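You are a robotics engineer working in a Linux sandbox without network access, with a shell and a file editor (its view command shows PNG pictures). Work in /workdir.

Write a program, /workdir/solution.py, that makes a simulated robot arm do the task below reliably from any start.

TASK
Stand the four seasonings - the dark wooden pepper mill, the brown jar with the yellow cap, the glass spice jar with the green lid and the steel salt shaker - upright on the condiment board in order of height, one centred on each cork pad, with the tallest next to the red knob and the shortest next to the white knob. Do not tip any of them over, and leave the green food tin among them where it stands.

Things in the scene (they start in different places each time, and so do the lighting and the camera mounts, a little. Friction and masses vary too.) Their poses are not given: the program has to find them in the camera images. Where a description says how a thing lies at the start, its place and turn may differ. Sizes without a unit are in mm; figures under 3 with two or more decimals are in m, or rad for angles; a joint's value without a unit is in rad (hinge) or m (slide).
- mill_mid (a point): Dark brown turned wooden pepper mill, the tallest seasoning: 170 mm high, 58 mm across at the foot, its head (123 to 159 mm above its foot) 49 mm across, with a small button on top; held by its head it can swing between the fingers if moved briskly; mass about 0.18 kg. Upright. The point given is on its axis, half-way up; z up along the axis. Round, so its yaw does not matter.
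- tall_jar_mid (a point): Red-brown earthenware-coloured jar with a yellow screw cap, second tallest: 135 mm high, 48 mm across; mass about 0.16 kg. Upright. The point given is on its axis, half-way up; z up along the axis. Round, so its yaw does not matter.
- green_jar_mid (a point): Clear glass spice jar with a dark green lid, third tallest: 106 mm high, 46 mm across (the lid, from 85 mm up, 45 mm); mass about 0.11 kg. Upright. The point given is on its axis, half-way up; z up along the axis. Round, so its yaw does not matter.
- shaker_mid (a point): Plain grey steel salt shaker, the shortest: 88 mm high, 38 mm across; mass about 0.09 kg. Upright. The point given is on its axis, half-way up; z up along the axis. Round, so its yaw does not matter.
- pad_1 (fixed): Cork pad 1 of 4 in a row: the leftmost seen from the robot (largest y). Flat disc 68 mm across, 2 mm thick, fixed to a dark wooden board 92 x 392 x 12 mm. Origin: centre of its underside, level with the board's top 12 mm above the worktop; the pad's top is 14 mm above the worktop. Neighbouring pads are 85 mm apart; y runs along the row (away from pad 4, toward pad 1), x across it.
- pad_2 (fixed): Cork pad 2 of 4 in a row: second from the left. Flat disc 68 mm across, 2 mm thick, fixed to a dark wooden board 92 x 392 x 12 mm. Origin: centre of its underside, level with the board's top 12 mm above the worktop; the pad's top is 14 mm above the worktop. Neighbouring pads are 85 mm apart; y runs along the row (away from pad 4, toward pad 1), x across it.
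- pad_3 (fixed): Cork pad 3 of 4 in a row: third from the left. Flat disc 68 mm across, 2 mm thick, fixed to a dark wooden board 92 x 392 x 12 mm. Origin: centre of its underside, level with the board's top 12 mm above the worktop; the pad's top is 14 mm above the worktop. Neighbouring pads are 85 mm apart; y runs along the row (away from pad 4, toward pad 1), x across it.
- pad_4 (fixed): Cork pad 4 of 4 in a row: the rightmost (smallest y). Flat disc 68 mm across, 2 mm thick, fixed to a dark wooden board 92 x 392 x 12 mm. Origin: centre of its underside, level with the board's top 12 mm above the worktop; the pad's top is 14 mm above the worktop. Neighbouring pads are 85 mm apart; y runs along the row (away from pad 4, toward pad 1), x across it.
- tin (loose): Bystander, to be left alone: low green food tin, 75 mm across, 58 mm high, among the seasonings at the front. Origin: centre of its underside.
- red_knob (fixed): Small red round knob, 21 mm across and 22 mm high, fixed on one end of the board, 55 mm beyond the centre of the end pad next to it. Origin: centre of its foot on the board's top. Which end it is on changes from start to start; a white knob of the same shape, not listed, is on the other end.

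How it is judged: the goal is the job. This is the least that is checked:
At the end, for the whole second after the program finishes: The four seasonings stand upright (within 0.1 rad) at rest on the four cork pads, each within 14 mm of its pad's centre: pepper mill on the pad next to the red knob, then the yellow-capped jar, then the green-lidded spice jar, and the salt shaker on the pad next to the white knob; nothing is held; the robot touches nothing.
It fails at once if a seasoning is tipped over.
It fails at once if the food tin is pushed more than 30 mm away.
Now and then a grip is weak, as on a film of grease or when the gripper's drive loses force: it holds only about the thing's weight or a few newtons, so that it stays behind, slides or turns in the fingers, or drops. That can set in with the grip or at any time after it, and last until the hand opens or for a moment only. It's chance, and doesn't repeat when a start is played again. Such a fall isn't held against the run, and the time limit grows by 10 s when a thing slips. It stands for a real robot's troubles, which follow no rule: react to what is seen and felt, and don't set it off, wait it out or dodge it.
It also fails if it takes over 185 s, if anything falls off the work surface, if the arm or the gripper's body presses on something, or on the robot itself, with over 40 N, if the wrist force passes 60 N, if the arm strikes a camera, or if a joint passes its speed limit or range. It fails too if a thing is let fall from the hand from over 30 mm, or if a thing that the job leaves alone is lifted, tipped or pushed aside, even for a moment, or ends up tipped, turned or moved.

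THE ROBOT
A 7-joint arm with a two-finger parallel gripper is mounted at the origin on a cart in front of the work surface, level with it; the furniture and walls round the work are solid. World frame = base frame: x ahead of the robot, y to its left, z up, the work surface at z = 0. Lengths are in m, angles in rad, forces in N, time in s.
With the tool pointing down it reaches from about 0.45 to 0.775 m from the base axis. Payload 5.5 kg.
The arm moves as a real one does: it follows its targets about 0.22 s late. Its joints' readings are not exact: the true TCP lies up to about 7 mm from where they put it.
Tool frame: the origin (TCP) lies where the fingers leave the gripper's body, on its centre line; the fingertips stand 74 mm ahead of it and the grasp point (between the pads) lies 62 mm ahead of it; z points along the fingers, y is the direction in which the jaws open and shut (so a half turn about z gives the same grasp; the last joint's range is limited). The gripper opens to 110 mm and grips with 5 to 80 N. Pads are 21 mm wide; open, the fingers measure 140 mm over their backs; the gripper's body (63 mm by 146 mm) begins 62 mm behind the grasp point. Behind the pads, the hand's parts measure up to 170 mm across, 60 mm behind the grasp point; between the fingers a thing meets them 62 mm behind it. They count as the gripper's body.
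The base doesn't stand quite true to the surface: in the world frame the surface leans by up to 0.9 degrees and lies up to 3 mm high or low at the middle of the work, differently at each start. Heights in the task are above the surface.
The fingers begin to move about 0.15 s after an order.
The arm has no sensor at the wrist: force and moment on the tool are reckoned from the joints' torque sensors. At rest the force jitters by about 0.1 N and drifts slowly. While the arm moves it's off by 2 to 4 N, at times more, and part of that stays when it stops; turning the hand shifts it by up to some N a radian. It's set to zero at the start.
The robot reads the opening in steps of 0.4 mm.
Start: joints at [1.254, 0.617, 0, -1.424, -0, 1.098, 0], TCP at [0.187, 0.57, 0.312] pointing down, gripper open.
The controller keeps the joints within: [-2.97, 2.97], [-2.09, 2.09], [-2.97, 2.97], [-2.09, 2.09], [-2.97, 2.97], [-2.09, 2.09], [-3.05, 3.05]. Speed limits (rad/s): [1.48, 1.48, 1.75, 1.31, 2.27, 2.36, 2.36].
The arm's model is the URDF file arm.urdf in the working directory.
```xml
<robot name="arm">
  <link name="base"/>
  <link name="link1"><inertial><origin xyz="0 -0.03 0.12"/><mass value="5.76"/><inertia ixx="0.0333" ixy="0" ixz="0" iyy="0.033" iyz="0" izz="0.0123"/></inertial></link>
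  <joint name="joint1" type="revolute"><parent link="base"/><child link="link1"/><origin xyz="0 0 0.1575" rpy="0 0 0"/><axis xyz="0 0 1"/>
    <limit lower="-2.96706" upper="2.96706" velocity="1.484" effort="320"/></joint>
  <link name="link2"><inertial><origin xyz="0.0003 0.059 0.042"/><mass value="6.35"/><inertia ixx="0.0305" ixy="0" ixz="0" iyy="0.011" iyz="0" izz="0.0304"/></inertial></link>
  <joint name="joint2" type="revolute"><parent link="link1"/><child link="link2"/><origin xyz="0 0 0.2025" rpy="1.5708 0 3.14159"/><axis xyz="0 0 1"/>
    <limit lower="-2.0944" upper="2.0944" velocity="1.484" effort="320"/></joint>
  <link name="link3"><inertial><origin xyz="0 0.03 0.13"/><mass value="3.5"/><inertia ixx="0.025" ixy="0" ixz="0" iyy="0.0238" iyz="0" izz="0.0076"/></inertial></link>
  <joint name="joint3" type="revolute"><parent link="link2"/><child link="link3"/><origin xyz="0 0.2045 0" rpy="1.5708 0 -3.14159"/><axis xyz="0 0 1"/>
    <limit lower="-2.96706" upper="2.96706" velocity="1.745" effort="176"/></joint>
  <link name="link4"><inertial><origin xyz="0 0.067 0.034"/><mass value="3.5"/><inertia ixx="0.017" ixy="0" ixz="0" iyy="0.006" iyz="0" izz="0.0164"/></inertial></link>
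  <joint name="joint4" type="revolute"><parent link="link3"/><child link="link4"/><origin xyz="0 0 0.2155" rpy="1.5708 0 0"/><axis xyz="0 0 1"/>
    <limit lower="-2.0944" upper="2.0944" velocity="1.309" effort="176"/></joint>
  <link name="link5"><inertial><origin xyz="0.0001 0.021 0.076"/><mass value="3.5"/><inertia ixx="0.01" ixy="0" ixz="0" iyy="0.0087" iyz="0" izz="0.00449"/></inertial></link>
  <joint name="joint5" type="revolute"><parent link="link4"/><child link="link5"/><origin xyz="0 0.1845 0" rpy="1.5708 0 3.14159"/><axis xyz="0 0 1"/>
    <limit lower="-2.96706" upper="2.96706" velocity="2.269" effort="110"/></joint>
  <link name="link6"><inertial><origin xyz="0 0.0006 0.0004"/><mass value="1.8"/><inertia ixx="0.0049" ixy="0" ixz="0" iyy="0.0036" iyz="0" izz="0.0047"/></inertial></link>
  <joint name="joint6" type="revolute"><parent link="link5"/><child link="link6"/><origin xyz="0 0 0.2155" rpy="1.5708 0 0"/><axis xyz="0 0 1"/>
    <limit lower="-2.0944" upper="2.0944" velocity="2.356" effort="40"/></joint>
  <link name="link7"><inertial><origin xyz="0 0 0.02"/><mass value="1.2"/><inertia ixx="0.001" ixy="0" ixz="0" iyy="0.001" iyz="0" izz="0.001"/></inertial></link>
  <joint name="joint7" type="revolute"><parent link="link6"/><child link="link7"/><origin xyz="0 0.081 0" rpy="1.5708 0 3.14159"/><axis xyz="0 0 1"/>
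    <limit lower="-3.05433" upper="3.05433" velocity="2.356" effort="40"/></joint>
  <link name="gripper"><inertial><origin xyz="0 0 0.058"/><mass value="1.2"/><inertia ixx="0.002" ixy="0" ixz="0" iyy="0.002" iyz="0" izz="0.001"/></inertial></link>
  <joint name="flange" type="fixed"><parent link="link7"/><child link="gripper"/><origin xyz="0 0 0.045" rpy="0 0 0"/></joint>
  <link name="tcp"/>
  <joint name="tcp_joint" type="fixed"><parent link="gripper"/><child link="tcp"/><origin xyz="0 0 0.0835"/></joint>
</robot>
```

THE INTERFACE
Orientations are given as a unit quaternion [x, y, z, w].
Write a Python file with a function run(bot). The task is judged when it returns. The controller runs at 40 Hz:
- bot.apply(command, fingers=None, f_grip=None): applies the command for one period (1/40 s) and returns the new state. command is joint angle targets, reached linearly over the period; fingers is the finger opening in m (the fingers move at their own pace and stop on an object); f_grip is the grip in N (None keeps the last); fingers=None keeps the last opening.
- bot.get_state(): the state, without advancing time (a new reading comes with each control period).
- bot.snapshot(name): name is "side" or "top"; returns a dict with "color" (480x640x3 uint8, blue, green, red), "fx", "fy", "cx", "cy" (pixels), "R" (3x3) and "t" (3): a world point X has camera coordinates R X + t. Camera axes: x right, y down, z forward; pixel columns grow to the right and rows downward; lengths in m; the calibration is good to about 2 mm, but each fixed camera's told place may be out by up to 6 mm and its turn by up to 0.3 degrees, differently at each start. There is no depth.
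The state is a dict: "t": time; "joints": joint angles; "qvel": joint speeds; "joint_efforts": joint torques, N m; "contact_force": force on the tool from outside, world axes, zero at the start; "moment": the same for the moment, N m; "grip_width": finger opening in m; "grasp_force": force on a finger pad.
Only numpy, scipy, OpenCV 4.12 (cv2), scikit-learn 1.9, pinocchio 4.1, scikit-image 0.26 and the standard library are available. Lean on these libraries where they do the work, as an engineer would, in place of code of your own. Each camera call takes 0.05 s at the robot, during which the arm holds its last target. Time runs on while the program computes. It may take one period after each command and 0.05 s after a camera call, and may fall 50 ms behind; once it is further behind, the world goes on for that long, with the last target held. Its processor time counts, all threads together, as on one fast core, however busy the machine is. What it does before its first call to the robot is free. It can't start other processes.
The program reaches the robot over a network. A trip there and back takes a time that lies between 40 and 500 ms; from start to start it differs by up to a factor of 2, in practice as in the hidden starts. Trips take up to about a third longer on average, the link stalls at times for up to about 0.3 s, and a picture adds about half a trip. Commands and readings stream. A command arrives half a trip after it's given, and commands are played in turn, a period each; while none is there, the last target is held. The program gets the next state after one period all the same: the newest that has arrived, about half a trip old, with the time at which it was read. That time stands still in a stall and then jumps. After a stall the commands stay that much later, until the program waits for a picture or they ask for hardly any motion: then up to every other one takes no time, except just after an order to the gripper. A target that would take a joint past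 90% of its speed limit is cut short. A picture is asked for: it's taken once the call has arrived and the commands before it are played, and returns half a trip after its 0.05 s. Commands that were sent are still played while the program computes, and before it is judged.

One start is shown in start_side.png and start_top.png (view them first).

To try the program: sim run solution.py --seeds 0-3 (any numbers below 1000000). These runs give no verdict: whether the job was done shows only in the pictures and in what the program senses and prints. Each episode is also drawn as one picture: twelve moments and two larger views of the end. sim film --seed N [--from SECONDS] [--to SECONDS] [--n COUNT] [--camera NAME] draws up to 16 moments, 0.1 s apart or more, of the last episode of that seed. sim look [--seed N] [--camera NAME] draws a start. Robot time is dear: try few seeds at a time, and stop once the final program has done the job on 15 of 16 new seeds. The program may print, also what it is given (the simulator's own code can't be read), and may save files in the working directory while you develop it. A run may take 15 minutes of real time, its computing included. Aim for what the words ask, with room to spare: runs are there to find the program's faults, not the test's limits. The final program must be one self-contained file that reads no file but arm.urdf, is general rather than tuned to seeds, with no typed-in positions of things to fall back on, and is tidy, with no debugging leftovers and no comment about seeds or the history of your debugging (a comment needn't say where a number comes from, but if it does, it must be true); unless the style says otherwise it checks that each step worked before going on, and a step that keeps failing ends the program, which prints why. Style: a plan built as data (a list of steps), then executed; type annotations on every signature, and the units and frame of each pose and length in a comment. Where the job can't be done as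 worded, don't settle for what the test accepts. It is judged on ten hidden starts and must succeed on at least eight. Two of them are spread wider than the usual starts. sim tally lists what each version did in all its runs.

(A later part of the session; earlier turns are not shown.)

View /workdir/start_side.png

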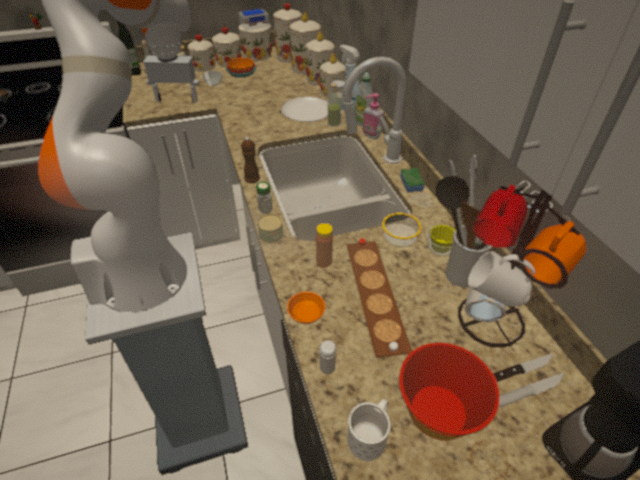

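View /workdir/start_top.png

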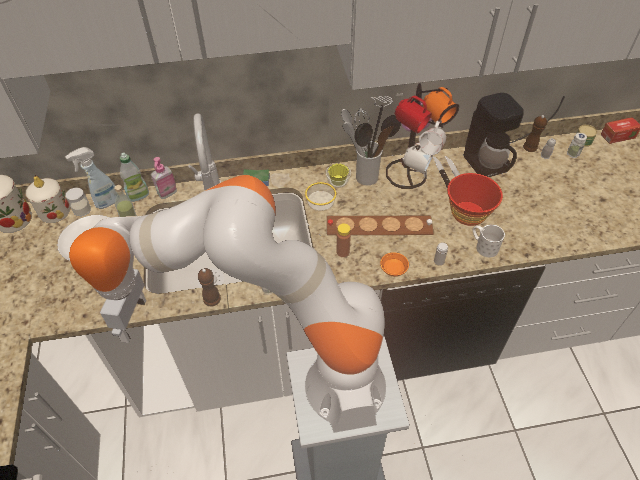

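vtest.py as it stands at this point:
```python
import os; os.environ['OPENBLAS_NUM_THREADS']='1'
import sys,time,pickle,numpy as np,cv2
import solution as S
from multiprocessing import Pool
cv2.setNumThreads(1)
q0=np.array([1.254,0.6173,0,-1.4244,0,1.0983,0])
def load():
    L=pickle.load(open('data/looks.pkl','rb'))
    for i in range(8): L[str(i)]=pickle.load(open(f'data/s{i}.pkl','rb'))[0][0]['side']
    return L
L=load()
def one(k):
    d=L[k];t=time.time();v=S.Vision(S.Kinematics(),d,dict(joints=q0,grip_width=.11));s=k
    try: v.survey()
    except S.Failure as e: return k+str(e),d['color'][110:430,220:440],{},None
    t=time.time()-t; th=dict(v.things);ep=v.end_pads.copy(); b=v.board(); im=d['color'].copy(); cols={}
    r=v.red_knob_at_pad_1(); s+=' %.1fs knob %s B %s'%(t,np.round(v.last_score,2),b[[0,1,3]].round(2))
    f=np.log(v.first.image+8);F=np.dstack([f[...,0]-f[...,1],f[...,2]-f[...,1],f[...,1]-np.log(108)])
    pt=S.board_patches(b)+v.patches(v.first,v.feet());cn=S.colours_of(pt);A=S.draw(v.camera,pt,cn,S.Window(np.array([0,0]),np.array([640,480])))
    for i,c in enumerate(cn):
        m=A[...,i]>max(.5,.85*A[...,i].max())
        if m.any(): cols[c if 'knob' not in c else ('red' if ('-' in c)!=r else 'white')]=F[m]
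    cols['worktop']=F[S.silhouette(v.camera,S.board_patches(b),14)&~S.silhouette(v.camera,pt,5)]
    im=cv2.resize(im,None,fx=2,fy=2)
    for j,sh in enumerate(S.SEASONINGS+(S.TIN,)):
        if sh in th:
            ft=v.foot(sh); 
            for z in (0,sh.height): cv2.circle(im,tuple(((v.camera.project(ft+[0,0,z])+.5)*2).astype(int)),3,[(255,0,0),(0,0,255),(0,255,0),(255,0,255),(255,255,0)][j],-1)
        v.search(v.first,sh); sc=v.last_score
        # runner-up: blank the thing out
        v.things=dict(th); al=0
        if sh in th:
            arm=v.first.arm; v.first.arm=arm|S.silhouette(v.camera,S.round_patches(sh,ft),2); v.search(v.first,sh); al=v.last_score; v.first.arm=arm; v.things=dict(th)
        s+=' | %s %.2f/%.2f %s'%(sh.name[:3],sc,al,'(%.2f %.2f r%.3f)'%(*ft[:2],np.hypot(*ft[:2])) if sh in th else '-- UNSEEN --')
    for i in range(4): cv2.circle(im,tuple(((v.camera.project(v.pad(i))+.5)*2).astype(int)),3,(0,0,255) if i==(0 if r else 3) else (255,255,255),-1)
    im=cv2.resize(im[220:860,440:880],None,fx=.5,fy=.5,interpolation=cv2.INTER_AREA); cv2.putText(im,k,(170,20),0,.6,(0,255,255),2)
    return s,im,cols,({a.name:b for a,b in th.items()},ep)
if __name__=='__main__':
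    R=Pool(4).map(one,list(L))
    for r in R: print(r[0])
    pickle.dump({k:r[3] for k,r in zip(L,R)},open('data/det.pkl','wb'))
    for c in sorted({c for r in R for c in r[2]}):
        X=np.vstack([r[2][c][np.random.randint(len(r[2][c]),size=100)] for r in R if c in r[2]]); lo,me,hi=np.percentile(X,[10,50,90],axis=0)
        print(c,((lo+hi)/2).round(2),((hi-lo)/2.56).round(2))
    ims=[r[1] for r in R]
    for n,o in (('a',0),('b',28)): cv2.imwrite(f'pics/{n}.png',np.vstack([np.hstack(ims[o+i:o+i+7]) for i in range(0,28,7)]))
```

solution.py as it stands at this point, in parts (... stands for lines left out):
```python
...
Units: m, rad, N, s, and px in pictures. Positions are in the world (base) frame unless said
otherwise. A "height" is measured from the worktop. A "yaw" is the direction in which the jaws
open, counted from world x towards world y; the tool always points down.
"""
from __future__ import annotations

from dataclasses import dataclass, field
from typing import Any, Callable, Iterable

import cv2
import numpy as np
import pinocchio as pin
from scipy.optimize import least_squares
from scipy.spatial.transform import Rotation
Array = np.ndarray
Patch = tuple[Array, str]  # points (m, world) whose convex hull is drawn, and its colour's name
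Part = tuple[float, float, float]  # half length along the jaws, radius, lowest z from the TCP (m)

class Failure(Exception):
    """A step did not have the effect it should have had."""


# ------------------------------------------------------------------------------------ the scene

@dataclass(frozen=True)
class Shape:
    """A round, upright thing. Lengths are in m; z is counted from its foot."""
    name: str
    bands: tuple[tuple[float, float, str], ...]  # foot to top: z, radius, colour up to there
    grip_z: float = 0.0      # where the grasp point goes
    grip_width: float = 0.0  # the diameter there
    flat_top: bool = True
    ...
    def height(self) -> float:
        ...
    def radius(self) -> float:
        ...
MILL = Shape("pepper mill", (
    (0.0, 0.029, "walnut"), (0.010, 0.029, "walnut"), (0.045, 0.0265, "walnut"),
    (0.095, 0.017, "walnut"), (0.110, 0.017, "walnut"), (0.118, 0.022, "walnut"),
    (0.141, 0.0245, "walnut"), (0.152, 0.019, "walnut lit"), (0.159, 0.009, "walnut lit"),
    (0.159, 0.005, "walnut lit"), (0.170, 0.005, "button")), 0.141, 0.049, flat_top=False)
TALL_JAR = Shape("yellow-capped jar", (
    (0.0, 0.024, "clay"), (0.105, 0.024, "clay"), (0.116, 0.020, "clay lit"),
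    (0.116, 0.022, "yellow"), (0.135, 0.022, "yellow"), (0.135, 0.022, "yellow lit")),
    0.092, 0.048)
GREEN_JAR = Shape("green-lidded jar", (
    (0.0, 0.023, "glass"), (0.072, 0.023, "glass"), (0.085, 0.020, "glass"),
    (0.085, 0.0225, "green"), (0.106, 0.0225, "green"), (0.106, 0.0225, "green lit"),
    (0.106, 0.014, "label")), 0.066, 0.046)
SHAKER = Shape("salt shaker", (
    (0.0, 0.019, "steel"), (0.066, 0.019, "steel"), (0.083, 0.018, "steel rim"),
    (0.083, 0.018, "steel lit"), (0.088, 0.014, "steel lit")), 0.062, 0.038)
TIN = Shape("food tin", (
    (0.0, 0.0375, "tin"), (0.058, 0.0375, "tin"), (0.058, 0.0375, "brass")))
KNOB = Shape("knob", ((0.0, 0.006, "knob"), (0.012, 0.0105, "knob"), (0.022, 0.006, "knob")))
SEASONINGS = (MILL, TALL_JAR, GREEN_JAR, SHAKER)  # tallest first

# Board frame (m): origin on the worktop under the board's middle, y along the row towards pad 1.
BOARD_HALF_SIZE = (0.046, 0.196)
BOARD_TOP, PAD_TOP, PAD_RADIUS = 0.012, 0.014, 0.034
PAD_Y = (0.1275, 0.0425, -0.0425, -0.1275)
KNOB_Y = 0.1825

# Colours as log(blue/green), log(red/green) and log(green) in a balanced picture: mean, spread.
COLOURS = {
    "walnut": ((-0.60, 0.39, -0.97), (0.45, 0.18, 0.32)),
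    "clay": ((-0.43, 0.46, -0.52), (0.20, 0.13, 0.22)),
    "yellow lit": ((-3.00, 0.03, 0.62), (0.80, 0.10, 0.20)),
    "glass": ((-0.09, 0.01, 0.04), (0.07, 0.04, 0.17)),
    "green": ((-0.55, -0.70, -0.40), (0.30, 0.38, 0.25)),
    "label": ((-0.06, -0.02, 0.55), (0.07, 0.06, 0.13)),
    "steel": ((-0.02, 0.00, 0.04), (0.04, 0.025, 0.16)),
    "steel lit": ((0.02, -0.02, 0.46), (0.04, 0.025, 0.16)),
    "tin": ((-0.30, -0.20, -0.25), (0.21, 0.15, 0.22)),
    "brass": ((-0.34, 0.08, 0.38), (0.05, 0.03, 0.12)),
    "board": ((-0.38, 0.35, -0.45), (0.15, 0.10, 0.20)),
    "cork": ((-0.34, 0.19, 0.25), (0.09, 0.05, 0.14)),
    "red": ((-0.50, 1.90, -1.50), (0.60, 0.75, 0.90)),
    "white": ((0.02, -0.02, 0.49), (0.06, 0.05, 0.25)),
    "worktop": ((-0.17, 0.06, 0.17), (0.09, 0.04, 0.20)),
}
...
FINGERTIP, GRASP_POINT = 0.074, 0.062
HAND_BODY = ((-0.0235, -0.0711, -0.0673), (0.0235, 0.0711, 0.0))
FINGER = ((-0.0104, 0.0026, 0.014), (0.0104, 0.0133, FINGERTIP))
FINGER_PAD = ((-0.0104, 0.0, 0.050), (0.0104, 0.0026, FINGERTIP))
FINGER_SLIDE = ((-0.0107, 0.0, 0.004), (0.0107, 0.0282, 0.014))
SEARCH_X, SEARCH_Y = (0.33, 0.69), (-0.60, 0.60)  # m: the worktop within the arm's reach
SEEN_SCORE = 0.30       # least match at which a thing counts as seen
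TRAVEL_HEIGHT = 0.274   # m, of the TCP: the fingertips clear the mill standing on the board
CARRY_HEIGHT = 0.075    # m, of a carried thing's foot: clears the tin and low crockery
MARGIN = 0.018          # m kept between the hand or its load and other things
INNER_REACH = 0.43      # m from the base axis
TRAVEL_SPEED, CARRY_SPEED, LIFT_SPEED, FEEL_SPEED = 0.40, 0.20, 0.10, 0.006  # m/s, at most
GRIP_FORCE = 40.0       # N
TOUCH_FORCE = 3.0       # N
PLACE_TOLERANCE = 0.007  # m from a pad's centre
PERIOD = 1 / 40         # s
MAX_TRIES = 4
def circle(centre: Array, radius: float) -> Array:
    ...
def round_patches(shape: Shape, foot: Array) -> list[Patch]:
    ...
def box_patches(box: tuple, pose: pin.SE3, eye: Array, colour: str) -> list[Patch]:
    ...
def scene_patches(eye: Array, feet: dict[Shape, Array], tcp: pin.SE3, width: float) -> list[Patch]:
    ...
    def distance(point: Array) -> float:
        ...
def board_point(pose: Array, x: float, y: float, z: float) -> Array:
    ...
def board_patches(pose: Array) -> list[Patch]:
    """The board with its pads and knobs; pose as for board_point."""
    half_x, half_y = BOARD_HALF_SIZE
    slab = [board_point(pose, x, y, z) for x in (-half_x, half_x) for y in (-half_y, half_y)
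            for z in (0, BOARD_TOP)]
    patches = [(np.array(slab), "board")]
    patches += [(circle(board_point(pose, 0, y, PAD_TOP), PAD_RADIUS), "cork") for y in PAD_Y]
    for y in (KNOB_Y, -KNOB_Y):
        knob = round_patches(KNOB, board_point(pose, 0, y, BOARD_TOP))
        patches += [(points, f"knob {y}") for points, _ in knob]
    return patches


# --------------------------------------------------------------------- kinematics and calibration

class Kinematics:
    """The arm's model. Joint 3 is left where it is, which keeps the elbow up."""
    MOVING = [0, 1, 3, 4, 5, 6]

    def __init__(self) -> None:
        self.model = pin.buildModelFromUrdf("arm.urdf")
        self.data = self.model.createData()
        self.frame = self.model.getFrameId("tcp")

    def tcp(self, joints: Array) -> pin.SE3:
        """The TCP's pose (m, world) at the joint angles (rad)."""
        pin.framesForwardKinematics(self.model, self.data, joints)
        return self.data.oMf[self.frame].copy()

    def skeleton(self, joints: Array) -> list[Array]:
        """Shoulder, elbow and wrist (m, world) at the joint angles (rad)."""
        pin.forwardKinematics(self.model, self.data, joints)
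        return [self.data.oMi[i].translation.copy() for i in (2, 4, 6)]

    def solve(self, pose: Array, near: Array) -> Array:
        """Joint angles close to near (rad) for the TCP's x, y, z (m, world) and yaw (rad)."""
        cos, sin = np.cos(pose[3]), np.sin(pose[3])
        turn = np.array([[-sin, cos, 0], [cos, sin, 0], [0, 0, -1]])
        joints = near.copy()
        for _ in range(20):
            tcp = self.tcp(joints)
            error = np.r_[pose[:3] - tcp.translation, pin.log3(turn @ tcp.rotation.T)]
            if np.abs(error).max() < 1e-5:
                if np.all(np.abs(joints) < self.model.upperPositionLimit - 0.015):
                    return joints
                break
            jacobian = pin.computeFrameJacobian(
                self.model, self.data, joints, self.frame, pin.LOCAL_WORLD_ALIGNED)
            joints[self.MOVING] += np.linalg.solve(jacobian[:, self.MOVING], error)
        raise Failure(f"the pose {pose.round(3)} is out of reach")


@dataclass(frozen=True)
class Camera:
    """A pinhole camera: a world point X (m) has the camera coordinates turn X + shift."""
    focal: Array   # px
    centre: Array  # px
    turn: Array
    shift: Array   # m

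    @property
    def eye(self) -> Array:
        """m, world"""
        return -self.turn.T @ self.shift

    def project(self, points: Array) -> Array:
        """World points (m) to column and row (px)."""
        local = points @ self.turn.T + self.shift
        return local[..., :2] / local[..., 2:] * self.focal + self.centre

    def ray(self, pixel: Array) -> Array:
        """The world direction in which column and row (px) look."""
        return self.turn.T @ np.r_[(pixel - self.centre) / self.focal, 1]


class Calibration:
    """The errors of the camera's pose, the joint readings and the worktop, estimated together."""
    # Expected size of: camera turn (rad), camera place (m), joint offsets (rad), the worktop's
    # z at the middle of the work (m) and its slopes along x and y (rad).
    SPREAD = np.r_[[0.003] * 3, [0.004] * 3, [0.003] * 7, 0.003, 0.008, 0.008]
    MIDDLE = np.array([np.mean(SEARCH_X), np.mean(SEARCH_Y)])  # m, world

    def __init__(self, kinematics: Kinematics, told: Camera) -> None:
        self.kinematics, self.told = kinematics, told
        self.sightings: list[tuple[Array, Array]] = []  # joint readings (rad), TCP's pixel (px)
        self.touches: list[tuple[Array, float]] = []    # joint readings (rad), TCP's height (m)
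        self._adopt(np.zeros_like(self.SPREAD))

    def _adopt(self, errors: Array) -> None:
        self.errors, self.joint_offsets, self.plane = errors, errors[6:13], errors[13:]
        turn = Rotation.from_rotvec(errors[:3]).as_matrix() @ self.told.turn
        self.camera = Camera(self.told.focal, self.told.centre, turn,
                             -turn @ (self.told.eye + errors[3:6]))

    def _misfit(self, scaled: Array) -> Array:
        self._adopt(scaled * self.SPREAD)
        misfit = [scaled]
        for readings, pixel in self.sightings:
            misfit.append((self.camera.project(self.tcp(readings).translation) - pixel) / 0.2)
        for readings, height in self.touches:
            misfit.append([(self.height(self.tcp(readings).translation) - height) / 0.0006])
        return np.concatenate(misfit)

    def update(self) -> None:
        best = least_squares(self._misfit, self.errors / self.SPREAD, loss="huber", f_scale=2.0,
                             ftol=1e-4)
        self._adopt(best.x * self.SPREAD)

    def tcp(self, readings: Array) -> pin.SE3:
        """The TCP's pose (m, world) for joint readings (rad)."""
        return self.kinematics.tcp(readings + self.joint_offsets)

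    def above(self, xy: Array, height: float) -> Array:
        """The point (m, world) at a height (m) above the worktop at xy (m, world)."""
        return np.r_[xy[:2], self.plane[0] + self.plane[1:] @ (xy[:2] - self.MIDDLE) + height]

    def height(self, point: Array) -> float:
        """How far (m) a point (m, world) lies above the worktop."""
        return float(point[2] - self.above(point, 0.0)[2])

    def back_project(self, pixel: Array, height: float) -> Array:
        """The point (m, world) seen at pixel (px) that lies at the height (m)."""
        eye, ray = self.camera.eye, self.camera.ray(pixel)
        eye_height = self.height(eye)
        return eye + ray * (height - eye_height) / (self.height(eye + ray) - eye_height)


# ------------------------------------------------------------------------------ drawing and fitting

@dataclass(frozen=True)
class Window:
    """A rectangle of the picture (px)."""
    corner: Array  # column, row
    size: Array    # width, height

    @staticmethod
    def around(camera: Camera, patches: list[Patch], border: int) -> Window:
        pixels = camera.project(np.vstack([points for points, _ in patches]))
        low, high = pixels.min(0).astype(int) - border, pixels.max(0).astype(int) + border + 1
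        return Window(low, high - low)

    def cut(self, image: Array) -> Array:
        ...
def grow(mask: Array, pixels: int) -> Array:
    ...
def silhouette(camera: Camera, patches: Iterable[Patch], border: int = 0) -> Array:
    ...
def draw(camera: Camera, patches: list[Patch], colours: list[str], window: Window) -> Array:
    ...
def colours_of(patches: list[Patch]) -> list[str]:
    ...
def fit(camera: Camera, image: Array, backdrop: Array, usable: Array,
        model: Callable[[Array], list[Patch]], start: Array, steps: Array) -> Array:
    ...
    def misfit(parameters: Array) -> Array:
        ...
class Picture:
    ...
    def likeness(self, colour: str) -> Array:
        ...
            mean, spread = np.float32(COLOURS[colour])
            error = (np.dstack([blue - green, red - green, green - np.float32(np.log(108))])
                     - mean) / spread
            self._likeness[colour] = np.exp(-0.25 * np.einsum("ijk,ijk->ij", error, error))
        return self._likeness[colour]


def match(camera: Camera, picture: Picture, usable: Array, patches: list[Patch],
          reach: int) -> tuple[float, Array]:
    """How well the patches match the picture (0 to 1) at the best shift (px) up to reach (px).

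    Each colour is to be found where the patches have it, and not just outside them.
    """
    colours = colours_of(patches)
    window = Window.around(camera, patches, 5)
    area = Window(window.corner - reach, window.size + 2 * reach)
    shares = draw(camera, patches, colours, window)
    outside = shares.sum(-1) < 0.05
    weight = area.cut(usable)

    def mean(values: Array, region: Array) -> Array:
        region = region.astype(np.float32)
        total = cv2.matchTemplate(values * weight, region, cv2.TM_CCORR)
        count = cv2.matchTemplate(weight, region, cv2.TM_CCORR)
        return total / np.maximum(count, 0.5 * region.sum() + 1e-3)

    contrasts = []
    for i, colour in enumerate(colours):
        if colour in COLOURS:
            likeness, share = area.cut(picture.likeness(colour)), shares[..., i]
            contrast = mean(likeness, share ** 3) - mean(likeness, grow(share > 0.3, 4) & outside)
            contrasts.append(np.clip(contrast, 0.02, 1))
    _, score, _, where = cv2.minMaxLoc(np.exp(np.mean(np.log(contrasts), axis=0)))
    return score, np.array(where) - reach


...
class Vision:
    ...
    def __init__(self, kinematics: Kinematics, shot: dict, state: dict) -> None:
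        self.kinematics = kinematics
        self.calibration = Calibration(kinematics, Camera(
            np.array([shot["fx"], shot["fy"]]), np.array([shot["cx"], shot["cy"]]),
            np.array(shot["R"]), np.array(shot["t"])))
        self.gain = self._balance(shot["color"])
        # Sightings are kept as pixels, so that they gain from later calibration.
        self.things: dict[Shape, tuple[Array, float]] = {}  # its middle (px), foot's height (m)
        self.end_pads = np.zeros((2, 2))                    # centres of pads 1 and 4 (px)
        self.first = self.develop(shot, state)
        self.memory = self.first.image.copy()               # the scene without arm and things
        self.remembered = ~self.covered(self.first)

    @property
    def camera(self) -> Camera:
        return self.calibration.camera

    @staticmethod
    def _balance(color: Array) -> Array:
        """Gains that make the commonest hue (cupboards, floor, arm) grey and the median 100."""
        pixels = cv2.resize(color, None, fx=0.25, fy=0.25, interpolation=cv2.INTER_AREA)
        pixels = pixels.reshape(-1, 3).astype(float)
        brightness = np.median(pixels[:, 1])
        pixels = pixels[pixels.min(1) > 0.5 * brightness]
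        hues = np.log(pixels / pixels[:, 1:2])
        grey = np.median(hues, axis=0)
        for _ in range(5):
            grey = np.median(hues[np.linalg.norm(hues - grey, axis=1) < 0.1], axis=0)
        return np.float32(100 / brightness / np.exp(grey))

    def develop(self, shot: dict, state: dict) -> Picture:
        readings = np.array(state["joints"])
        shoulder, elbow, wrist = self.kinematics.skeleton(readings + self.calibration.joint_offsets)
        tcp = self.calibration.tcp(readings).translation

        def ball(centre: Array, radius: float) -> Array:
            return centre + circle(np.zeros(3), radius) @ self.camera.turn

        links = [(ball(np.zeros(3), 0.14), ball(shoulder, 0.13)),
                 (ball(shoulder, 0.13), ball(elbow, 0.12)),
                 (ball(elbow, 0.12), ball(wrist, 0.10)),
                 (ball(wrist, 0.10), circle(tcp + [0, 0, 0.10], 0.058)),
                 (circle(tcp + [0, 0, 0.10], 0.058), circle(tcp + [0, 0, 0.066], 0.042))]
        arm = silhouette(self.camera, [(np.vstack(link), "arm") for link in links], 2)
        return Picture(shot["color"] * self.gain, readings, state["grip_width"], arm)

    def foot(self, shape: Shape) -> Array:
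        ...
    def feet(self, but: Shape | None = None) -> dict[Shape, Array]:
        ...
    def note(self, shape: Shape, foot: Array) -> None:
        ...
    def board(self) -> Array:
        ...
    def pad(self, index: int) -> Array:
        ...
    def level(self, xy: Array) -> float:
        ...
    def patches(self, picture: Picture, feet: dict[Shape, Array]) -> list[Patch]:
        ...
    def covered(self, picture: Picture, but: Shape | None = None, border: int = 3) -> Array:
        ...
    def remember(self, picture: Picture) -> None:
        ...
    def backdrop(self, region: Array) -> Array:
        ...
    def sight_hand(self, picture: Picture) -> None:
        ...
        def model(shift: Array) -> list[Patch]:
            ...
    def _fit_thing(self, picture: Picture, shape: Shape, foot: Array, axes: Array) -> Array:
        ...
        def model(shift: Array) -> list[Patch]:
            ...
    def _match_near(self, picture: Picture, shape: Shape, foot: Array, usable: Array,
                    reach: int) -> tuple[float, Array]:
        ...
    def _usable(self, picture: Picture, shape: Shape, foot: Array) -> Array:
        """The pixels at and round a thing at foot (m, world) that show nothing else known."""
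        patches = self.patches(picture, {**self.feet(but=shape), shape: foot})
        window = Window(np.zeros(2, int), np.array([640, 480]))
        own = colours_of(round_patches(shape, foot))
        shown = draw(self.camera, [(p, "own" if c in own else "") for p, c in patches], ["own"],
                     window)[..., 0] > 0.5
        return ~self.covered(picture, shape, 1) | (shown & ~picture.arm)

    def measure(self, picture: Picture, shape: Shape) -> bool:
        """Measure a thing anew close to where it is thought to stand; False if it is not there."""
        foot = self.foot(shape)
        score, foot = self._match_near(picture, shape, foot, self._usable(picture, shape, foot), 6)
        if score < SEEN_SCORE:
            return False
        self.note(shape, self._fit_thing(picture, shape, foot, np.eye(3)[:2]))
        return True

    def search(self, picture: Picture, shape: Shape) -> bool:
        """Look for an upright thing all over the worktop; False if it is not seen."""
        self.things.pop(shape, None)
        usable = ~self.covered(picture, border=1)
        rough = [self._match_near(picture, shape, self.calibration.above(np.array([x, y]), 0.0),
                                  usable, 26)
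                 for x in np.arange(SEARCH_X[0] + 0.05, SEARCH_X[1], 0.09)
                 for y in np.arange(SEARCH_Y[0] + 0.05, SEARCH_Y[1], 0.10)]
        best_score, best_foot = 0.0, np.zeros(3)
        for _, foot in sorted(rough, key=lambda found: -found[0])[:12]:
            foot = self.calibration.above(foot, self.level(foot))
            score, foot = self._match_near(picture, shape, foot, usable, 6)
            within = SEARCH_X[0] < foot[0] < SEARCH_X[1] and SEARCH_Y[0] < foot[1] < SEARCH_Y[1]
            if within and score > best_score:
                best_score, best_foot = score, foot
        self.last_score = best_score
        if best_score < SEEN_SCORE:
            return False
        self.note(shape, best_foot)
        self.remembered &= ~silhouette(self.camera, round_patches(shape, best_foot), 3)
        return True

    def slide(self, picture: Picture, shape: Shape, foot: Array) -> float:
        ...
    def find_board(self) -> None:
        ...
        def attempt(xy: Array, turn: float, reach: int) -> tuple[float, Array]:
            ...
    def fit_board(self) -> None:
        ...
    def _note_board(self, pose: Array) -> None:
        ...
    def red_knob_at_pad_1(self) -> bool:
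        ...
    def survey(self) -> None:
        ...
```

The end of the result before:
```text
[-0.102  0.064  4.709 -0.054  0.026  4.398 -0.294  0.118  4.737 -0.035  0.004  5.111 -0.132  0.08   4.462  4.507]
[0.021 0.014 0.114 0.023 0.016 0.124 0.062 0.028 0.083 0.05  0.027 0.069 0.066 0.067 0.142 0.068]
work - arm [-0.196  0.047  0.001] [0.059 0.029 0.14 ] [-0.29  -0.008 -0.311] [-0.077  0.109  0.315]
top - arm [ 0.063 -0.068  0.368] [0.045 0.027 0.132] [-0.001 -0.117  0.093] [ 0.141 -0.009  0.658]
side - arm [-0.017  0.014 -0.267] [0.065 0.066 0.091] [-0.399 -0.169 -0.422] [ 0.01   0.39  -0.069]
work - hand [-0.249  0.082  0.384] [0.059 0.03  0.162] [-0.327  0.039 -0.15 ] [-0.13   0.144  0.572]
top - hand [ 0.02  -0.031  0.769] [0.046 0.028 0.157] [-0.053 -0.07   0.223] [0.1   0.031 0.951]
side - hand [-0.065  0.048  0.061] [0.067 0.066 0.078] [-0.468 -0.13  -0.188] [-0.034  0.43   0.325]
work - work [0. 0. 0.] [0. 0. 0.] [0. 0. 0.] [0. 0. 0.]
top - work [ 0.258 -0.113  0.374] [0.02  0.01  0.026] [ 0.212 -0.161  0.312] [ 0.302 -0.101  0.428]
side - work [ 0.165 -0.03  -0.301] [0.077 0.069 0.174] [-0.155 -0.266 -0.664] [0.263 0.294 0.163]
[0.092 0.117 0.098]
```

```bash
cd /workdir; python - <<'E'
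s=open('solution.py').read()
a=s.index('# Colours as log');b=s.index('}',a)
s=s[:a]+'''# Colours as log(blue/green), log(red/green) and log(green): reference, mean, spread. Faces that
# look up are given relative to the worktop and upright faces relative to the side of the hand,
# as those are lit alike.
COLOURS = {
    "walnut": ("side", (-0.60, 0.42, -0.75), (0.45, 0.18, 0.32)),
    "clay": ("side", (-0.45, 0.50, -0.35), (0.20, 0.13, 0.22)),
    "yellow lit": ("up", (-2.80, -0.05, 0.42), (0.80, 0.10, 0.20)),
    "glass": ("side", (-0.11, 0.04, 0.15), (0.07, 0.04, 0.17)),
    "green": ("side", (-0.55, -0.70, -0.25), (0.30, 0.38, 0.25)),
    "label": ("up", (0.15, -0.10, 0.35), (0.07, 0.06, 0.13)),
    "steel": ("side", (-0.05, 0.035, 0.08), (0.04, 0.025, 0.12)),
    "steel lit": ("up", (0.24, -0.10, 0.33), (0.04, 0.025, 0.10)),
    "tin": ("side", (-0.30, -0.20, -0.10), (0.21, 0.15, 0.22)),
    "brass": ("up", (-0.15, 0.02, 0.2), (0.05, 0.03, 0.12)),
    "board": ("up", (-0.18, 0.30, -0.60), (0.15, 0.10, 0.20)),
    "cork": ("up", (-0.15, 0.13, 0.10), (0.09, 0.05, 0.14)),
    "red": ("up", (-0.30, 1.90, -1.70), (0.60, 0.75, 0.90)),
    "white": ("up", (0.22, -0.09, 0.30), (0.06, 0.05, 0.25)),
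    "worktop": ("up", (0.0, 0.0, 0.0), (0.06, 0.03, 0.15)),
'''+s[b:]
a=s.index('@dataclass\nclass Picture');b=s.index('def match(')
s=s[:a]+'''def log_colour(bgr: Array) -> Array:
    """Blue, green, red to the three figures that COLOURS uses."""
    blue, green, red = np.moveaxis(np.log(np.asarray(bgr, np.float32) + 8), -1, 0)
    return np.stack([blue - green, red - green, green], axis=-1)


@dataclass
class Picture:
    """A picture, with the state of the arm in it."""
    image: Array                  # blue, green, red
    readings: Array               # rad
    width: float                  # m, between the fingers
    arm: Array                    # pixels that the arm, from its flange back, may cover
    references: dict[str, Array]  # the colours that COLOURS is relative to
    _likeness: dict[str, Array] = field(default_factory=dict)

    @cached_property
    def _log_image(self) -> Array:
        return log_colour(cv2.GaussianBlur(self.image, (0, 0), 0.6))

    def likeness(self, colour: str) -> Array:
        """How like the named colour each pixel is, from 0 to 1."""
        if colour not in self._likeness:
            reference, mean, spread = COLOURS[colour]
            error = (self._log_image - self.references[reference] - mean) / spread
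            self._likeness[colour] = np.exp(-0.2 * np.einsum("ijk,ijk->ij", error, error))
        return self._likeness[colour]


'''+s[b:]
s=s.replace("from typing import","from functools import cached_property\nfrom typing import")
s=s.replace('''        self.gain = self._balance(shot["color"])
''','''        self.references: dict[str, Array] = {}
''').replace('''        self.remembered = ~self.covered(self.first)
''','''        self.remembered = ~self.covered(self.first)
        self._read_lighting()
''')
a=s.index('    @staticmethod\n    def _balance');b=s.index('    def develop')
s=s[:a]+'''    def _read_lighting(self) -> None:
        """Take the colours of the worktop and of the hand's side from the first picture."""
        corners = np.array([[x, y, 0] for x in SEARCH_X for y in SEARCH_Y])
        worktop = silhouette(self.camera, [(corners, "")]) & self.remembered
        faces = box_patches(HAND_BODY, self.calibration.tcp(self.first.readings), self.camera.eye,
                            "hand")
        side = silhouette(self.camera, [face for face in faces if face[1] != "hand 2"])
        for name, region in (("up", worktop), ("side", ~grow(~side, 4))):
            self.references[name] = np.median(log_colour(self.first.image[region]), axis=0)

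'''+s[b:]
s=s.replace('''Picture(shot["color"] * self.gain, readings, state["grip_width"], arm)''','''Picture(np.float32(shot["color"]), readings, state["grip_width"], arm,
                       self.references)''')
a=s.index('        usable = ~self.covered(picture, border=1)\n        rough');b=s.index('        self.last_score = best_score')
s=s[:a]+'''        rough = [self._match_near(picture, shape, self.calibration.above(np.array([x, y]), 0.0),
                                  ~picture.arm, 26)
                 for x in np.arange(SEARCH_X[0] + 0.05, SEARCH_X[1], 0.09)
                 for y in np.arange(SEARCH_Y[0] + 0.05, SEARCH_Y[1], 0.10)]
        best_score, best_foot = 0.0, np.zeros(3)
        for _, foot in sorted(rough, key=lambda found: -found[0])[:12]:
            foot = self.calibration.above(foot, self.level(foot))
            usable = self._usable(picture, shape, foot)
            score, foot = self._match_near(picture, shape, foot, usable, 5)
            within = SEARCH_X[0] < foot[0] < SEARCH_X[1] and SEARCH_Y[0] < foot[1] < SEARCH_Y[1]
            vacant = all(np.linalg.norm(foot - other) > 0.8 * (shape.radius + thing.radius)
                         for thing, other in self.feet().items())
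            if within and vacant and score > best_score:
                best_score, best_foot = score, foot
'''+s[b:]
a=s.index('        """The pixels at and round a thing at foot');b=s.index('    def measure')
s=s[:a]+'''        """The pixels in which nothing known hides a thing at foot (m, world)."""
        own = round_patches(shape, foot)
        colours = [colour for _, colour in own]
        patches = self.patches(picture, {**self.feet(but=shape), shape: foot})
        last = max(i for i, (_, colour) in enumerate(patches) if colour in colours)
        return ~(picture.arm | silhouette(self.camera, patches[last + 1:], 1))

'''+s[b:]
s=s.replace('''            contrast = mean(likeness, share ** 3) - mean(likeness, grow(share > 0.3, 4) & outside)
            contrasts.append(np.clip(contrast, 0.02, 1))
''','''            beside = grow(share > 0.3, 4) & outside
            left = np.arange(share.shape[1]) < np.median(np.nonzero(beside)[1])
            spill = np.maximum(mean(likeness, beside & left), mean(likeness, beside & ~left))
            contrasts.append(np.clip(mean(likeness, share ** 3) - spill, 0.02, 1))
''').replace("beside = grow(share > 0.3, 4) & outside","beside = grow(share > 0.3, 6) & outside & grow(~outside, 3)")
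open('solution.py','w').write(s)
t=open('vtest.py').read()
t=t.replace("f=np.log(v.first.image+8);F=np.dstack([f[...,0]-f[...,1],f[...,2]-f[...,1],f[...,1]-np.log(108)])","F=v.first._log_image")
t=t.replace("    im=cv2.resize(im,None,fx=2,fy=2)","    cols={c:x-v.references[S.COLOURS[c][0]] for c,x in cols.items() if c in S.COLOURS}\n    im=cv2.resize(im,None,fx=2,fy=2)")
t=t.replace("s+=' %.1fs knob %s B %s'%(t,np.round(v.last_score,2),b[[0,1,3]].round(2))","s+=' %.1fs kn%.1f'%(t,abs(np.diff(v.last_score)[0]))").replace("'(%.2f %.2f r%.3f)'%(*ft[:2],np.hypot(*ft[:2]))","'(%.2f %5.2f)'%(*ft[:2],)").replace("-- UNSEEN --","---UNSEEN---")
open('vtest.py','w').write(t)
E
time python vtest.py
```

```text
100 2.6s kn0.8 | pep 0.78/0.16 (0.41 -0.47) | yel 0.79/0.08 (0.44 -0.12) | gre 0.44/0.16 (0.40  0.27) | sal 0.72/0.18 (0.38  0.35) | foo 0.47/0.08 (0.40  0.06)
101 2.5s kn1.2 | pep 0.65/0.25 (0.39  0.33) | yel 0.78/0.10 (0.40 -0.37) | gre 0.41/0.15 (0.39  0.21) | sal 0.74/0.21 (0.42 -0.13) | foo 0.41/0.12 (0.39  0.06)
102 2.5s kn0.9 | pep 0.23/0.00 ---UNSEEN--- | yel 0.55/0.08 (0.38  0.31) | gre 0.56/0.13 (0.44 -0.10) | sal 0.69/0.28 (0.40 -0.35) | foo 0.39/0.09 (0.39  0.06)
103 2.5s kn1.0 | pep 0.74/0.12 (0.46 -0.06) | yel 0.71/0.07 (0.39  0.27) | gre 0.62/0.26 (0.49 -0.43) | sal 0.74/0.24 (0.39  0.18) | foo 0.43/0.10 (0.39  0.07)
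104 2.6s kn1.2 | pep 0.73/0.25 (0.47 -0.05) | yel 0.77/0.10 (0.44 -0.30) | gre 0.49/0.18 (0.39  0.17) | sal 0.84/0.34 (0.38  0.29) | foo 0.42/0.10 (0.39  0.06)
105 2.7s kn1.1 | pep 0.73/0.24 (0.39  0.26) | yel 0.77/0.09 (0.44 -0.08) | gre 0.34/0.14 (0.39  0.35) | sal 0.80/0.25 (0.51 -0.44) | foo 0.46/0.10 (0.39  0.06)
106 2.7s kn0.9 | pep 0.54/0.17 (0.41  0.19) | yel 0.77/0.08 (0.46 -0.18) | gre 0.45/0.13 (0.44 -0.29) | sal 0.75/0.11 (0.39  0.38) | foo 0.27/0.00 ---UNSEEN---
107 2.6s kn1.1 | pep 0.74/0.13 (0.39  0.31) | yel 0.82/0.09 (0.39 -0.35) | gre 0.55/0.15 (0.38  0.19) | sal 0.77/0.21 (0.41 -0.13) | foo 0.37/0.10 (0.38  0.06)
108 2.5s kn1.1 | pep 0.71/0.24 (0.46 -0.06) | yel 0.80/0.11 (0.39 -0.36) | gre 0.58/0.21 (0.41  0.20) | sal 0.79/0.27 (0.39  0.38) | foo 0.36/0.13 (0.38  0.07)
109 2.5s kn1.1 | pep 0.70/0.22 (0.38  0.18) | yel 0.73/0.08 (0.46 -0.49) | gre 0.23/0.00 (0.38  0.40) | sal 0.78/0.22 (0.44 -0.12) | foo 0.40/0.13 (0.39  0.06)
110 2.5s kn1.2 | pep 0.69/0.27 (0.50 -0.18) | yel 0.76/0.09 (0.39  0.27) | gre 0.42/0.13 (0.40  0.17) | sal 0.64/0.32 (0.41 -0.35) | foo 0.22/0.00 ---UNSEEN---
111 2.8s kn1.3 | pep 0.54/0.36 (0.40  0.44) | yel 0.60/0.06 (0.45 -0.05) | gre 0.47/0.09 (0.39  0.29) | sal 0.76/0.14 (0.39 -0.34) | foo 0.12/0.00 ---UNSEEN---
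112 2.7s kn0.9 | pep 0.63/0.29 (0.39  0.24) | yel 0.71/0.08 (0.43 -0.49) | gre 0.20/0.00 ---UNSEEN--- | sal 0.55/0.22 (0.45 -0.01) | foo 0.19/0.00 ---UNSEEN---
113 2.8s kn1.2 | pep 0.70/0.26 (0.39  0.31) | yel 0.74/0.10 (0.45 -0.07) | gre 0.57/0.20 (0.39 -0.47) | sal 0.71/0.25 (0.39  0.23) | foo 0.39/0.09 (0.39  0.06)
114 2.5s kn1.0 | pep 0.71/0.12 (0.49 -0.49) | yel 0.75/0.07 (0.40  0.31) | gre 0.32/0.21 (0.52 -0.19) | sal 0.72/0.22 (0.39  0.22) | foo 0.31/0.08 (0.38  0.07)
115 2.7s kn1.0 | pep 0.49/0.20 (0.40  0.29) | yel 0.73/0.08 (0.51 -0.07) | gre 0.25/0.00 ---UNSEEN--- | sal 0.76/0.21 (0.51 -0.47) | foo 0.52/0.07 (0.43 -0.01)
116 2.9s kn0.9 | pep 0.67/0.33 (0.39  0.30) | yel 0.74/0.08 (0.43 -0.10) | gre 0.21/0.00 ---UNSEEN--- | sal 0.74/0.19 (0.38  0.21) | foo 0.34/0.13 (0.39  0.06)
117 2.9s kn1.3 | pep 0.57/0.19 (0.46 -0.12) | yel 0.67/0.06 (0.39  0.21) | gre 0.40/0.09 (0.39  0.35) | sal 0.77/0.16 (0.40 -0.42) | foo 0.37/0.10 (0.38  0.07)
118 2.4s kn0.9 | pep 0.69/0.15 (0.40  0.28) | yel 0.67/0.09 (0.38 -0.45) | gre 0.51/0.14 (0.40  0.19) | sal 0.79/0.19 (0.44 -0.12) | foo 0.43/0.12 (0.39  0.06)
119 2.6s kn1.3 | pep 0.70/0.29 (0.47 -0.33) | yel 0.76/0.10 (0.39  0.28) | gre 0.59/0.14 (0.51 -0.11) | sal 0.25/0.00 ---UNSEEN--- | foo 0.38/0.07 (0.39  0.07)
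120 2.7s kn1.2 | pep 0.71/0.14 (0.41 -0.09) | yel 0.72/0.09 (0.39  0.32) | gre 0.57/0.11 (0.45 -0.30) | sal 0.24/0.00 ---UNSEEN--- | foo 0.37/0.08 (0.38  0.06)
121 2.8s kn1.3 | pep 0.75/0.17 (0.40  0.19) | yel 0.75/0.08 (0.43 -0.04) | gre 0.63/0.12 (0.45 -0.44) | sal 0.22/0.00 ---UNSEEN--- | foo 0.45/0.10 (0.39  0.07)
122 2.6s kn1.1 | pep 0.52/0.24 (0.41  0.33) | yel 0.79/0.08 (0.39  0.20) | gre 0.31/0.15 (0.43 -0.06) | sal 0.74/0.21 (0.41 -0.44) | foo 0.41/0.11 (0.39  0.07)
123 2.5s kn1.0 | pep 0.71/0.23 (0.40  0.38) | yel 0.77/0.09 (0.39  0.17) | gre 0.64/0.22 (0.39 -0.35) | sal 0.72/0.30 (0.42 -0.06) | foo 0.36/0.12 (0.38  0.07)
124 2.7s kn0.7 | pep 0.79/0.51 (0.39  0.33) | yel 0.76/0.05 (0.41  0.20) | gre 0.60/0.13 (0.43 -0.12) | sal 0.70/0.24 (0.45 -0.37) | foo 0.40/0.11 (0.39  0.07)
125 2.6s kn1.0 | pep 0.72/0.13 (0.39  0.26) | yel 0.73/0.07 (0.46 -0.40) | gre 0.42/0.12 (0.38  0.41) | sal 0.68/0.20 (0.43 -0.13) | foo 0.37/0.10 (0.39  0.07)
126 2.5s kn1.0 | pep 0.74/0.29 (0.40  0.16) | yel 0.66/0.08 (0.41 -0.09) | gre 0.60/0.20 (0.52 -0.45) | sal 0.80/0.24 (0.38  0.45) | foo 0.46/0.11 (0.39  0.06)
127 2.6s kn1.3 | pep 0.69/0.35 (0.44 -0.47) | yel 0.67/0.07 (0.39  0.42) | gre 0.43/0.18 (0.45 -0.07) | sal 0.82/0.26 (0.39  0.23) | foo 0.35/0.10 (0.40  0.06)
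128 2.7s kn1.2 | pep 0.74/0.23 (0.44 -0.15) | yel 0.73/0.10 (0.38  0.19) | gre 0.61/0.12 (0.39  0.40) | sal 0.71/0.13 (0.40 -0.45) | foo 0.42/0.08 (0.38  0.07)
129 2.8s kn1.0 | pep 0.55/0.34 (0.40  0.18) | yel 0.61/0.09 (0.40  0.39) | gre 0.56/0.12 (0.43 -0.08) | sal 0.81/0.28 (0.41 -0.37) | foo 0.39/0.11 (0.38  0.07)
130 2.6s kn1.3 | pep 0.57/0.26 (0.49 -0.10) | yel 0.72/0.08 (0.39  0.29) | gre 0.55/0.13 (0.44 -0.37) | sal 0.82/0.24 (0.38  0.22) | foo 0.34/0.11 (0.40  0.07)
131 2.6s kn0.9 | pep 0.72/0.26 (0.49 -0.18) | yel 0.75/0.09 (0.40 -0.34) | gre 0.51/0.13 (0.40  0.41) | sal 0.69/0.19 (0.40  0.25) | foo 0.39/0.08 (0.39  0.07)
132 2.9s kn1.2 | pep 0.67/0.21 (0.47 -0.35) | yel 0.77/0.07 (0.39  0.29) | gre 0.37/0.09 (0.41  0.16) | sal 0.78/0.21 (0.42 -0.09) | foo 0.27/0.00 ---UNSEEN---
133 2.9s kn1.2 | pep 0.50/0.16 (0.41  0.35) | yel 0.60/0.04 (0.43 -0.30) | gre 0.27/0.00 ---UNSEEN--- | sal 0.84/0.24 (0.46 -0.11) | foo 0.12/0.00 ---UNSEEN---
134 3.2s kn1.0 | pep 0.61/0.30 (0.40  0.27) | yel 0.55/0.09 (0.40  0.38) | gre 0.21/0.00 ---UNSEEN--- | sal 0.64/0.15 (0.45 -0.04) | foo 0.27/0.00 ---UNSEEN---
135 3.0s kn1.1 | pep 0.71/0.17 (0.39 -0.36) | yel 0.76/0.11 (0.40  0.31) | gre 0.52/0.13 (0.43 -0.05) | sal 0.34/0.29 (0.40  0.21) | foo 0.24/0.00 ---UNSEEN---
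136 2.7s kn0.7 | pep 0.70/0.32 (0.39  0.22) | yel 0.71/0.07 (0.40  0.42) | gre 0.61/0.14 (0.48 -0.31) | sal 0.74/0.11 (0.49 -0.19) | foo 0.46/0.11 (0.39  0.06)
137 2.6s kn0.8 | pep 0.33/0.08 (0.39  0.28) | yel 0.60/0.05 (0.43 -0.13) | gre 0.45/0.12 (0.38  0.39) | sal 0.77/0.18 (0.47 -0.41) | foo 0.39/0.07 (0.39  0.07)
138 2.7s kn1.3 | pep 0.54/0.23 (0.41  0.32) | yel 0.65/0.08 (0.42 -0.10) | gre 0.63/0.12 (0.38  0.23) | sal 0.76/0.25 (0.44 -0.33) | foo 0.41/0.09 (0.39  0.07)
139 2.5s kn1.1 | pep 0.63/0.13 (0.40  0.28) | yel 0.74/0.10 (0.40  0.17) | gre 0.45/0.18 (0.49 -0.44) | sal 0.76/0.15 (0.45 -0.08) | foo 0.42/0.12 (0.40  0.06)
140 2.6s kn1.3 | pep 0.70/0.28 (0.39  0.33) | yel 0.77/0.09 (0.40 -0.28) | gre 0.49/0.20 (0.52 -0.04) | sal 0.76/0.33 (0.39  0.22) | foo 0.35/0.12 (0.39  0.06)
141 2.9s kn0.9 | pep 0.75/0.36 (0.44 -0.46) | yel 0.72/0.11 (0.39  0.22) | gre 0.58/0.16 (0.39  0.40) | sal 0.66/0.31 (0.43 -0.09) | foo 0.28/0.00 ---UNSEEN---
142 2.8s kn0.9 | pep 0.47/0.09 (0.39  0.31) | yel 0.72/0.06 (0.44 -0.07) | gre 0.51/0.11 (0.42 -0.40) | sal 0.21/0.00 ---UNSEEN--- | foo 0.36/0.07 (0.38  0.06)
143 2.5s kn1.3 | pep 0.74/0.13 (0.39  0.32) | yel 0.73/0.09 (0.42 -0.03) | gre 0.50/0.15 (0.40  0.16) | sal 0.77/0.16 (0.51 -0.46) | foo 0.42/0.09 (0.40  0.06)
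144 2.6s kn0.5 | pep 0.61/0.23 (0.41  0.39) | yel 0.76/0.09 (0.50 -0.48) | gre 0.40/0.13 (0.39  0.24) | sal 0.77/0.20 (0.46 -0.06) | foo 0.37/0.11 (0.38  0.06)
145 2.5s kn0.8 | pep 0.51/0.17 (0.41  0.32) | yel 0.73/0.07 (0.39 -0.43) | gre 0.26/0.00 ---UNSEEN--- | sal 0.61/0.21 (0.41  0.20) | foo 0.37/0.08 (0.38  0.07)
146 2.6s kn1.2 | pep 0.71/0.22 (0.39  0.33) | yel 0.65/0.09 (0.40  0.17) | gre 0.65/0.18 (0.46 -0.14) | sal 0.66/0.31 (0.39 -0.41) | foo 0.26/0.00 ---UNSEEN---
147 2.5s kn0.8 | pep 0.64/0.12 (0.48 -0.29) | yel 0.63/0.07 (0.39  0.26) | gre 0.35/0.12 (0.39  0.17) | sal 0.78/0.20 (0.44 -0.07) | foo 0.41/0.09 (0.39  0.06)
0 2.5s kn1.3 | pep 0.73/0.22 (0.42 -0.39) | yel 0.77/0.09 (0.38  0.24) | gre 0.60/0.14 (0.49 -0.05) | sal 0.52/0.26 (0.38  0.36) | foo 0.42/0.11 (0.39  0.06)
1 2.5s kn1.3 | pep 0.72/0.13 (0.39  0.22) | yel 0.70/0.10 (0.45 -0.05) | gre 0.38/0.10 (0.41  0.39) | sal 0.78/0.28 (0.48 -0.42) | foo 0.40/0.13 (0.40  0.06)
2 2.6s kn1.2 | pep 0.72/0.25 (0.42 -0.08) | yel 0.72/0.10 (0.41  0.31) | gre 0.48/0.12 (0.40  0.41) | sal 0.62/0.21 (0.40 -0.40) | foo 0.20/0.00 ---UNSEEN---
3 2.5s kn1.0 | pep 0.75/0.09 (0.44 -0.08) | yel 0.73/0.07 (0.43 -0.36) | gre 0.56/0.17 (0.39  0.27) | sal 0.65/0.24 (0.40  0.20) | foo 0.48/0.09 (0.40  0.05)
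4 2.7s kn1.0 | pep 0.67/0.18 (0.47 -0.48) | yel 0.68/0.06 (0.40  0.18) | gre 0.20/0.00 ---UNSEEN--- | sal 0.73/0.22 (0.43 -0.05) | foo 0.46/0.10 (0.39  0.06)
5 2.9s kn1.2 | pep 0.72/0.25 (0.45 -0.36) | yel 0.75/0.09 (0.39  0.30) | gre 0.18/0.00 ---UNSEEN--- | sal 0.17/0.00 ---UNSEEN--- | foo 0.36/0.08 (0.39  0.07)
6 2.5s kn1.2 | pep 0.72/0.28 (0.41  0.43) | yel 0.77/0.08 (0.42 -0.10) | gre 0.62/0.24 (0.53 -0.22) | sal 0.70/0.22 (0.40  0.20) | foo 0.47/0.11 (0.40  0.08)
7 2.5s kn1.1 | pep 0.76/0.19 (0.43 -0.07) | yel 0.82/0.08 (0.39  0.18) | gre 0.44/0.13 (0.40  0.37) | sal 0.79/0.23 (0.44 -0.45) | foo 0.45/0.13 (0.38  0.07)
board [-0.17  0.28 -0.58] [0.07 0.08 0.14]
brass [-0.11 -0.    0.25] [0.02 0.01 0.04]
clay [-0.41  0.48 -0.41] [0.12 0.1  0.14]
cork [-0.17  0.14  0.08] [0.03 0.02 0.06]
glass [-0.12  0.04  0.12] [0.05 0.03 0.13]
green [-0.57 -0.61 -0.33] [0.17 0.29 0.11]
label [ 0.12 -0.08  0.42] [0.01 0.01 0.04]
red [-0.24  1.61 -1.42] [0.21 0.54 0.44]
steel [-0.07  0.04  0.05] [0.02 0.01 0.05]
steel lit [ 0.24 -0.1   0.39] [0.02 0.01 0.04]
tin [-0.33 -0.12 -0.03] [0.19 0.15 0.19]
walnut [-0.45  0.37 -0.79] [0.2  0.13 0.27]
white [ 0.18 -0.07  0.29] [0.05 0.03 0.2 ]
worktop [0.02 0.   0.  ] [0.05 0.02 0.13]
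yellow lit [-2.61 -0.02  0.45] [0.34 0.06 0.09]
numpy/_core/fromnumeric.py:3860: RuntimeWarning: Mean of empty slice.
  return _methods._mean(a, axis=axis, dtype=dtype,
numpy/_core/_methods.py:144: RuntimeWarning: invalid value encountered in scalar divide
  ret = ret.dtype.type(ret / rcount)
numpy/_core/fromnumeric.py:3860: RuntimeWarning: Mean of empty slice.
  return _methods._mean(a, axis=axis, dtype=dtype,
numpy/_core/_methods.py:144: RuntimeWarning: invalid value encountered in scalar divide
  ret = ret.dtype.type(ret / rcount)
numpy/_core/fromnumeric.py:3860: RuntimeWarning: Mean of empty slice.
  return _methods._mean(a, axis=axis, dtype=dtype,
numpy/_core/_methods.py:144: RuntimeWarning: invalid value encountered in scalar divide
  ret = ret.dtype.type(ret / rcount)
numpy/_core/fromnumeric.py:3860: RuntimeWarning: Mean of empty slice.
  return _methods._mean(a, axis=axis, dtype=dtype,
numpy/_core/_methods.py:144: RuntimeWarning: invalid value encountered in scalar divide
  ret = ret.dtype.type(ret / rcount)

real	1m17.713s
user	4m26.565s
sys	0m3.209s
```

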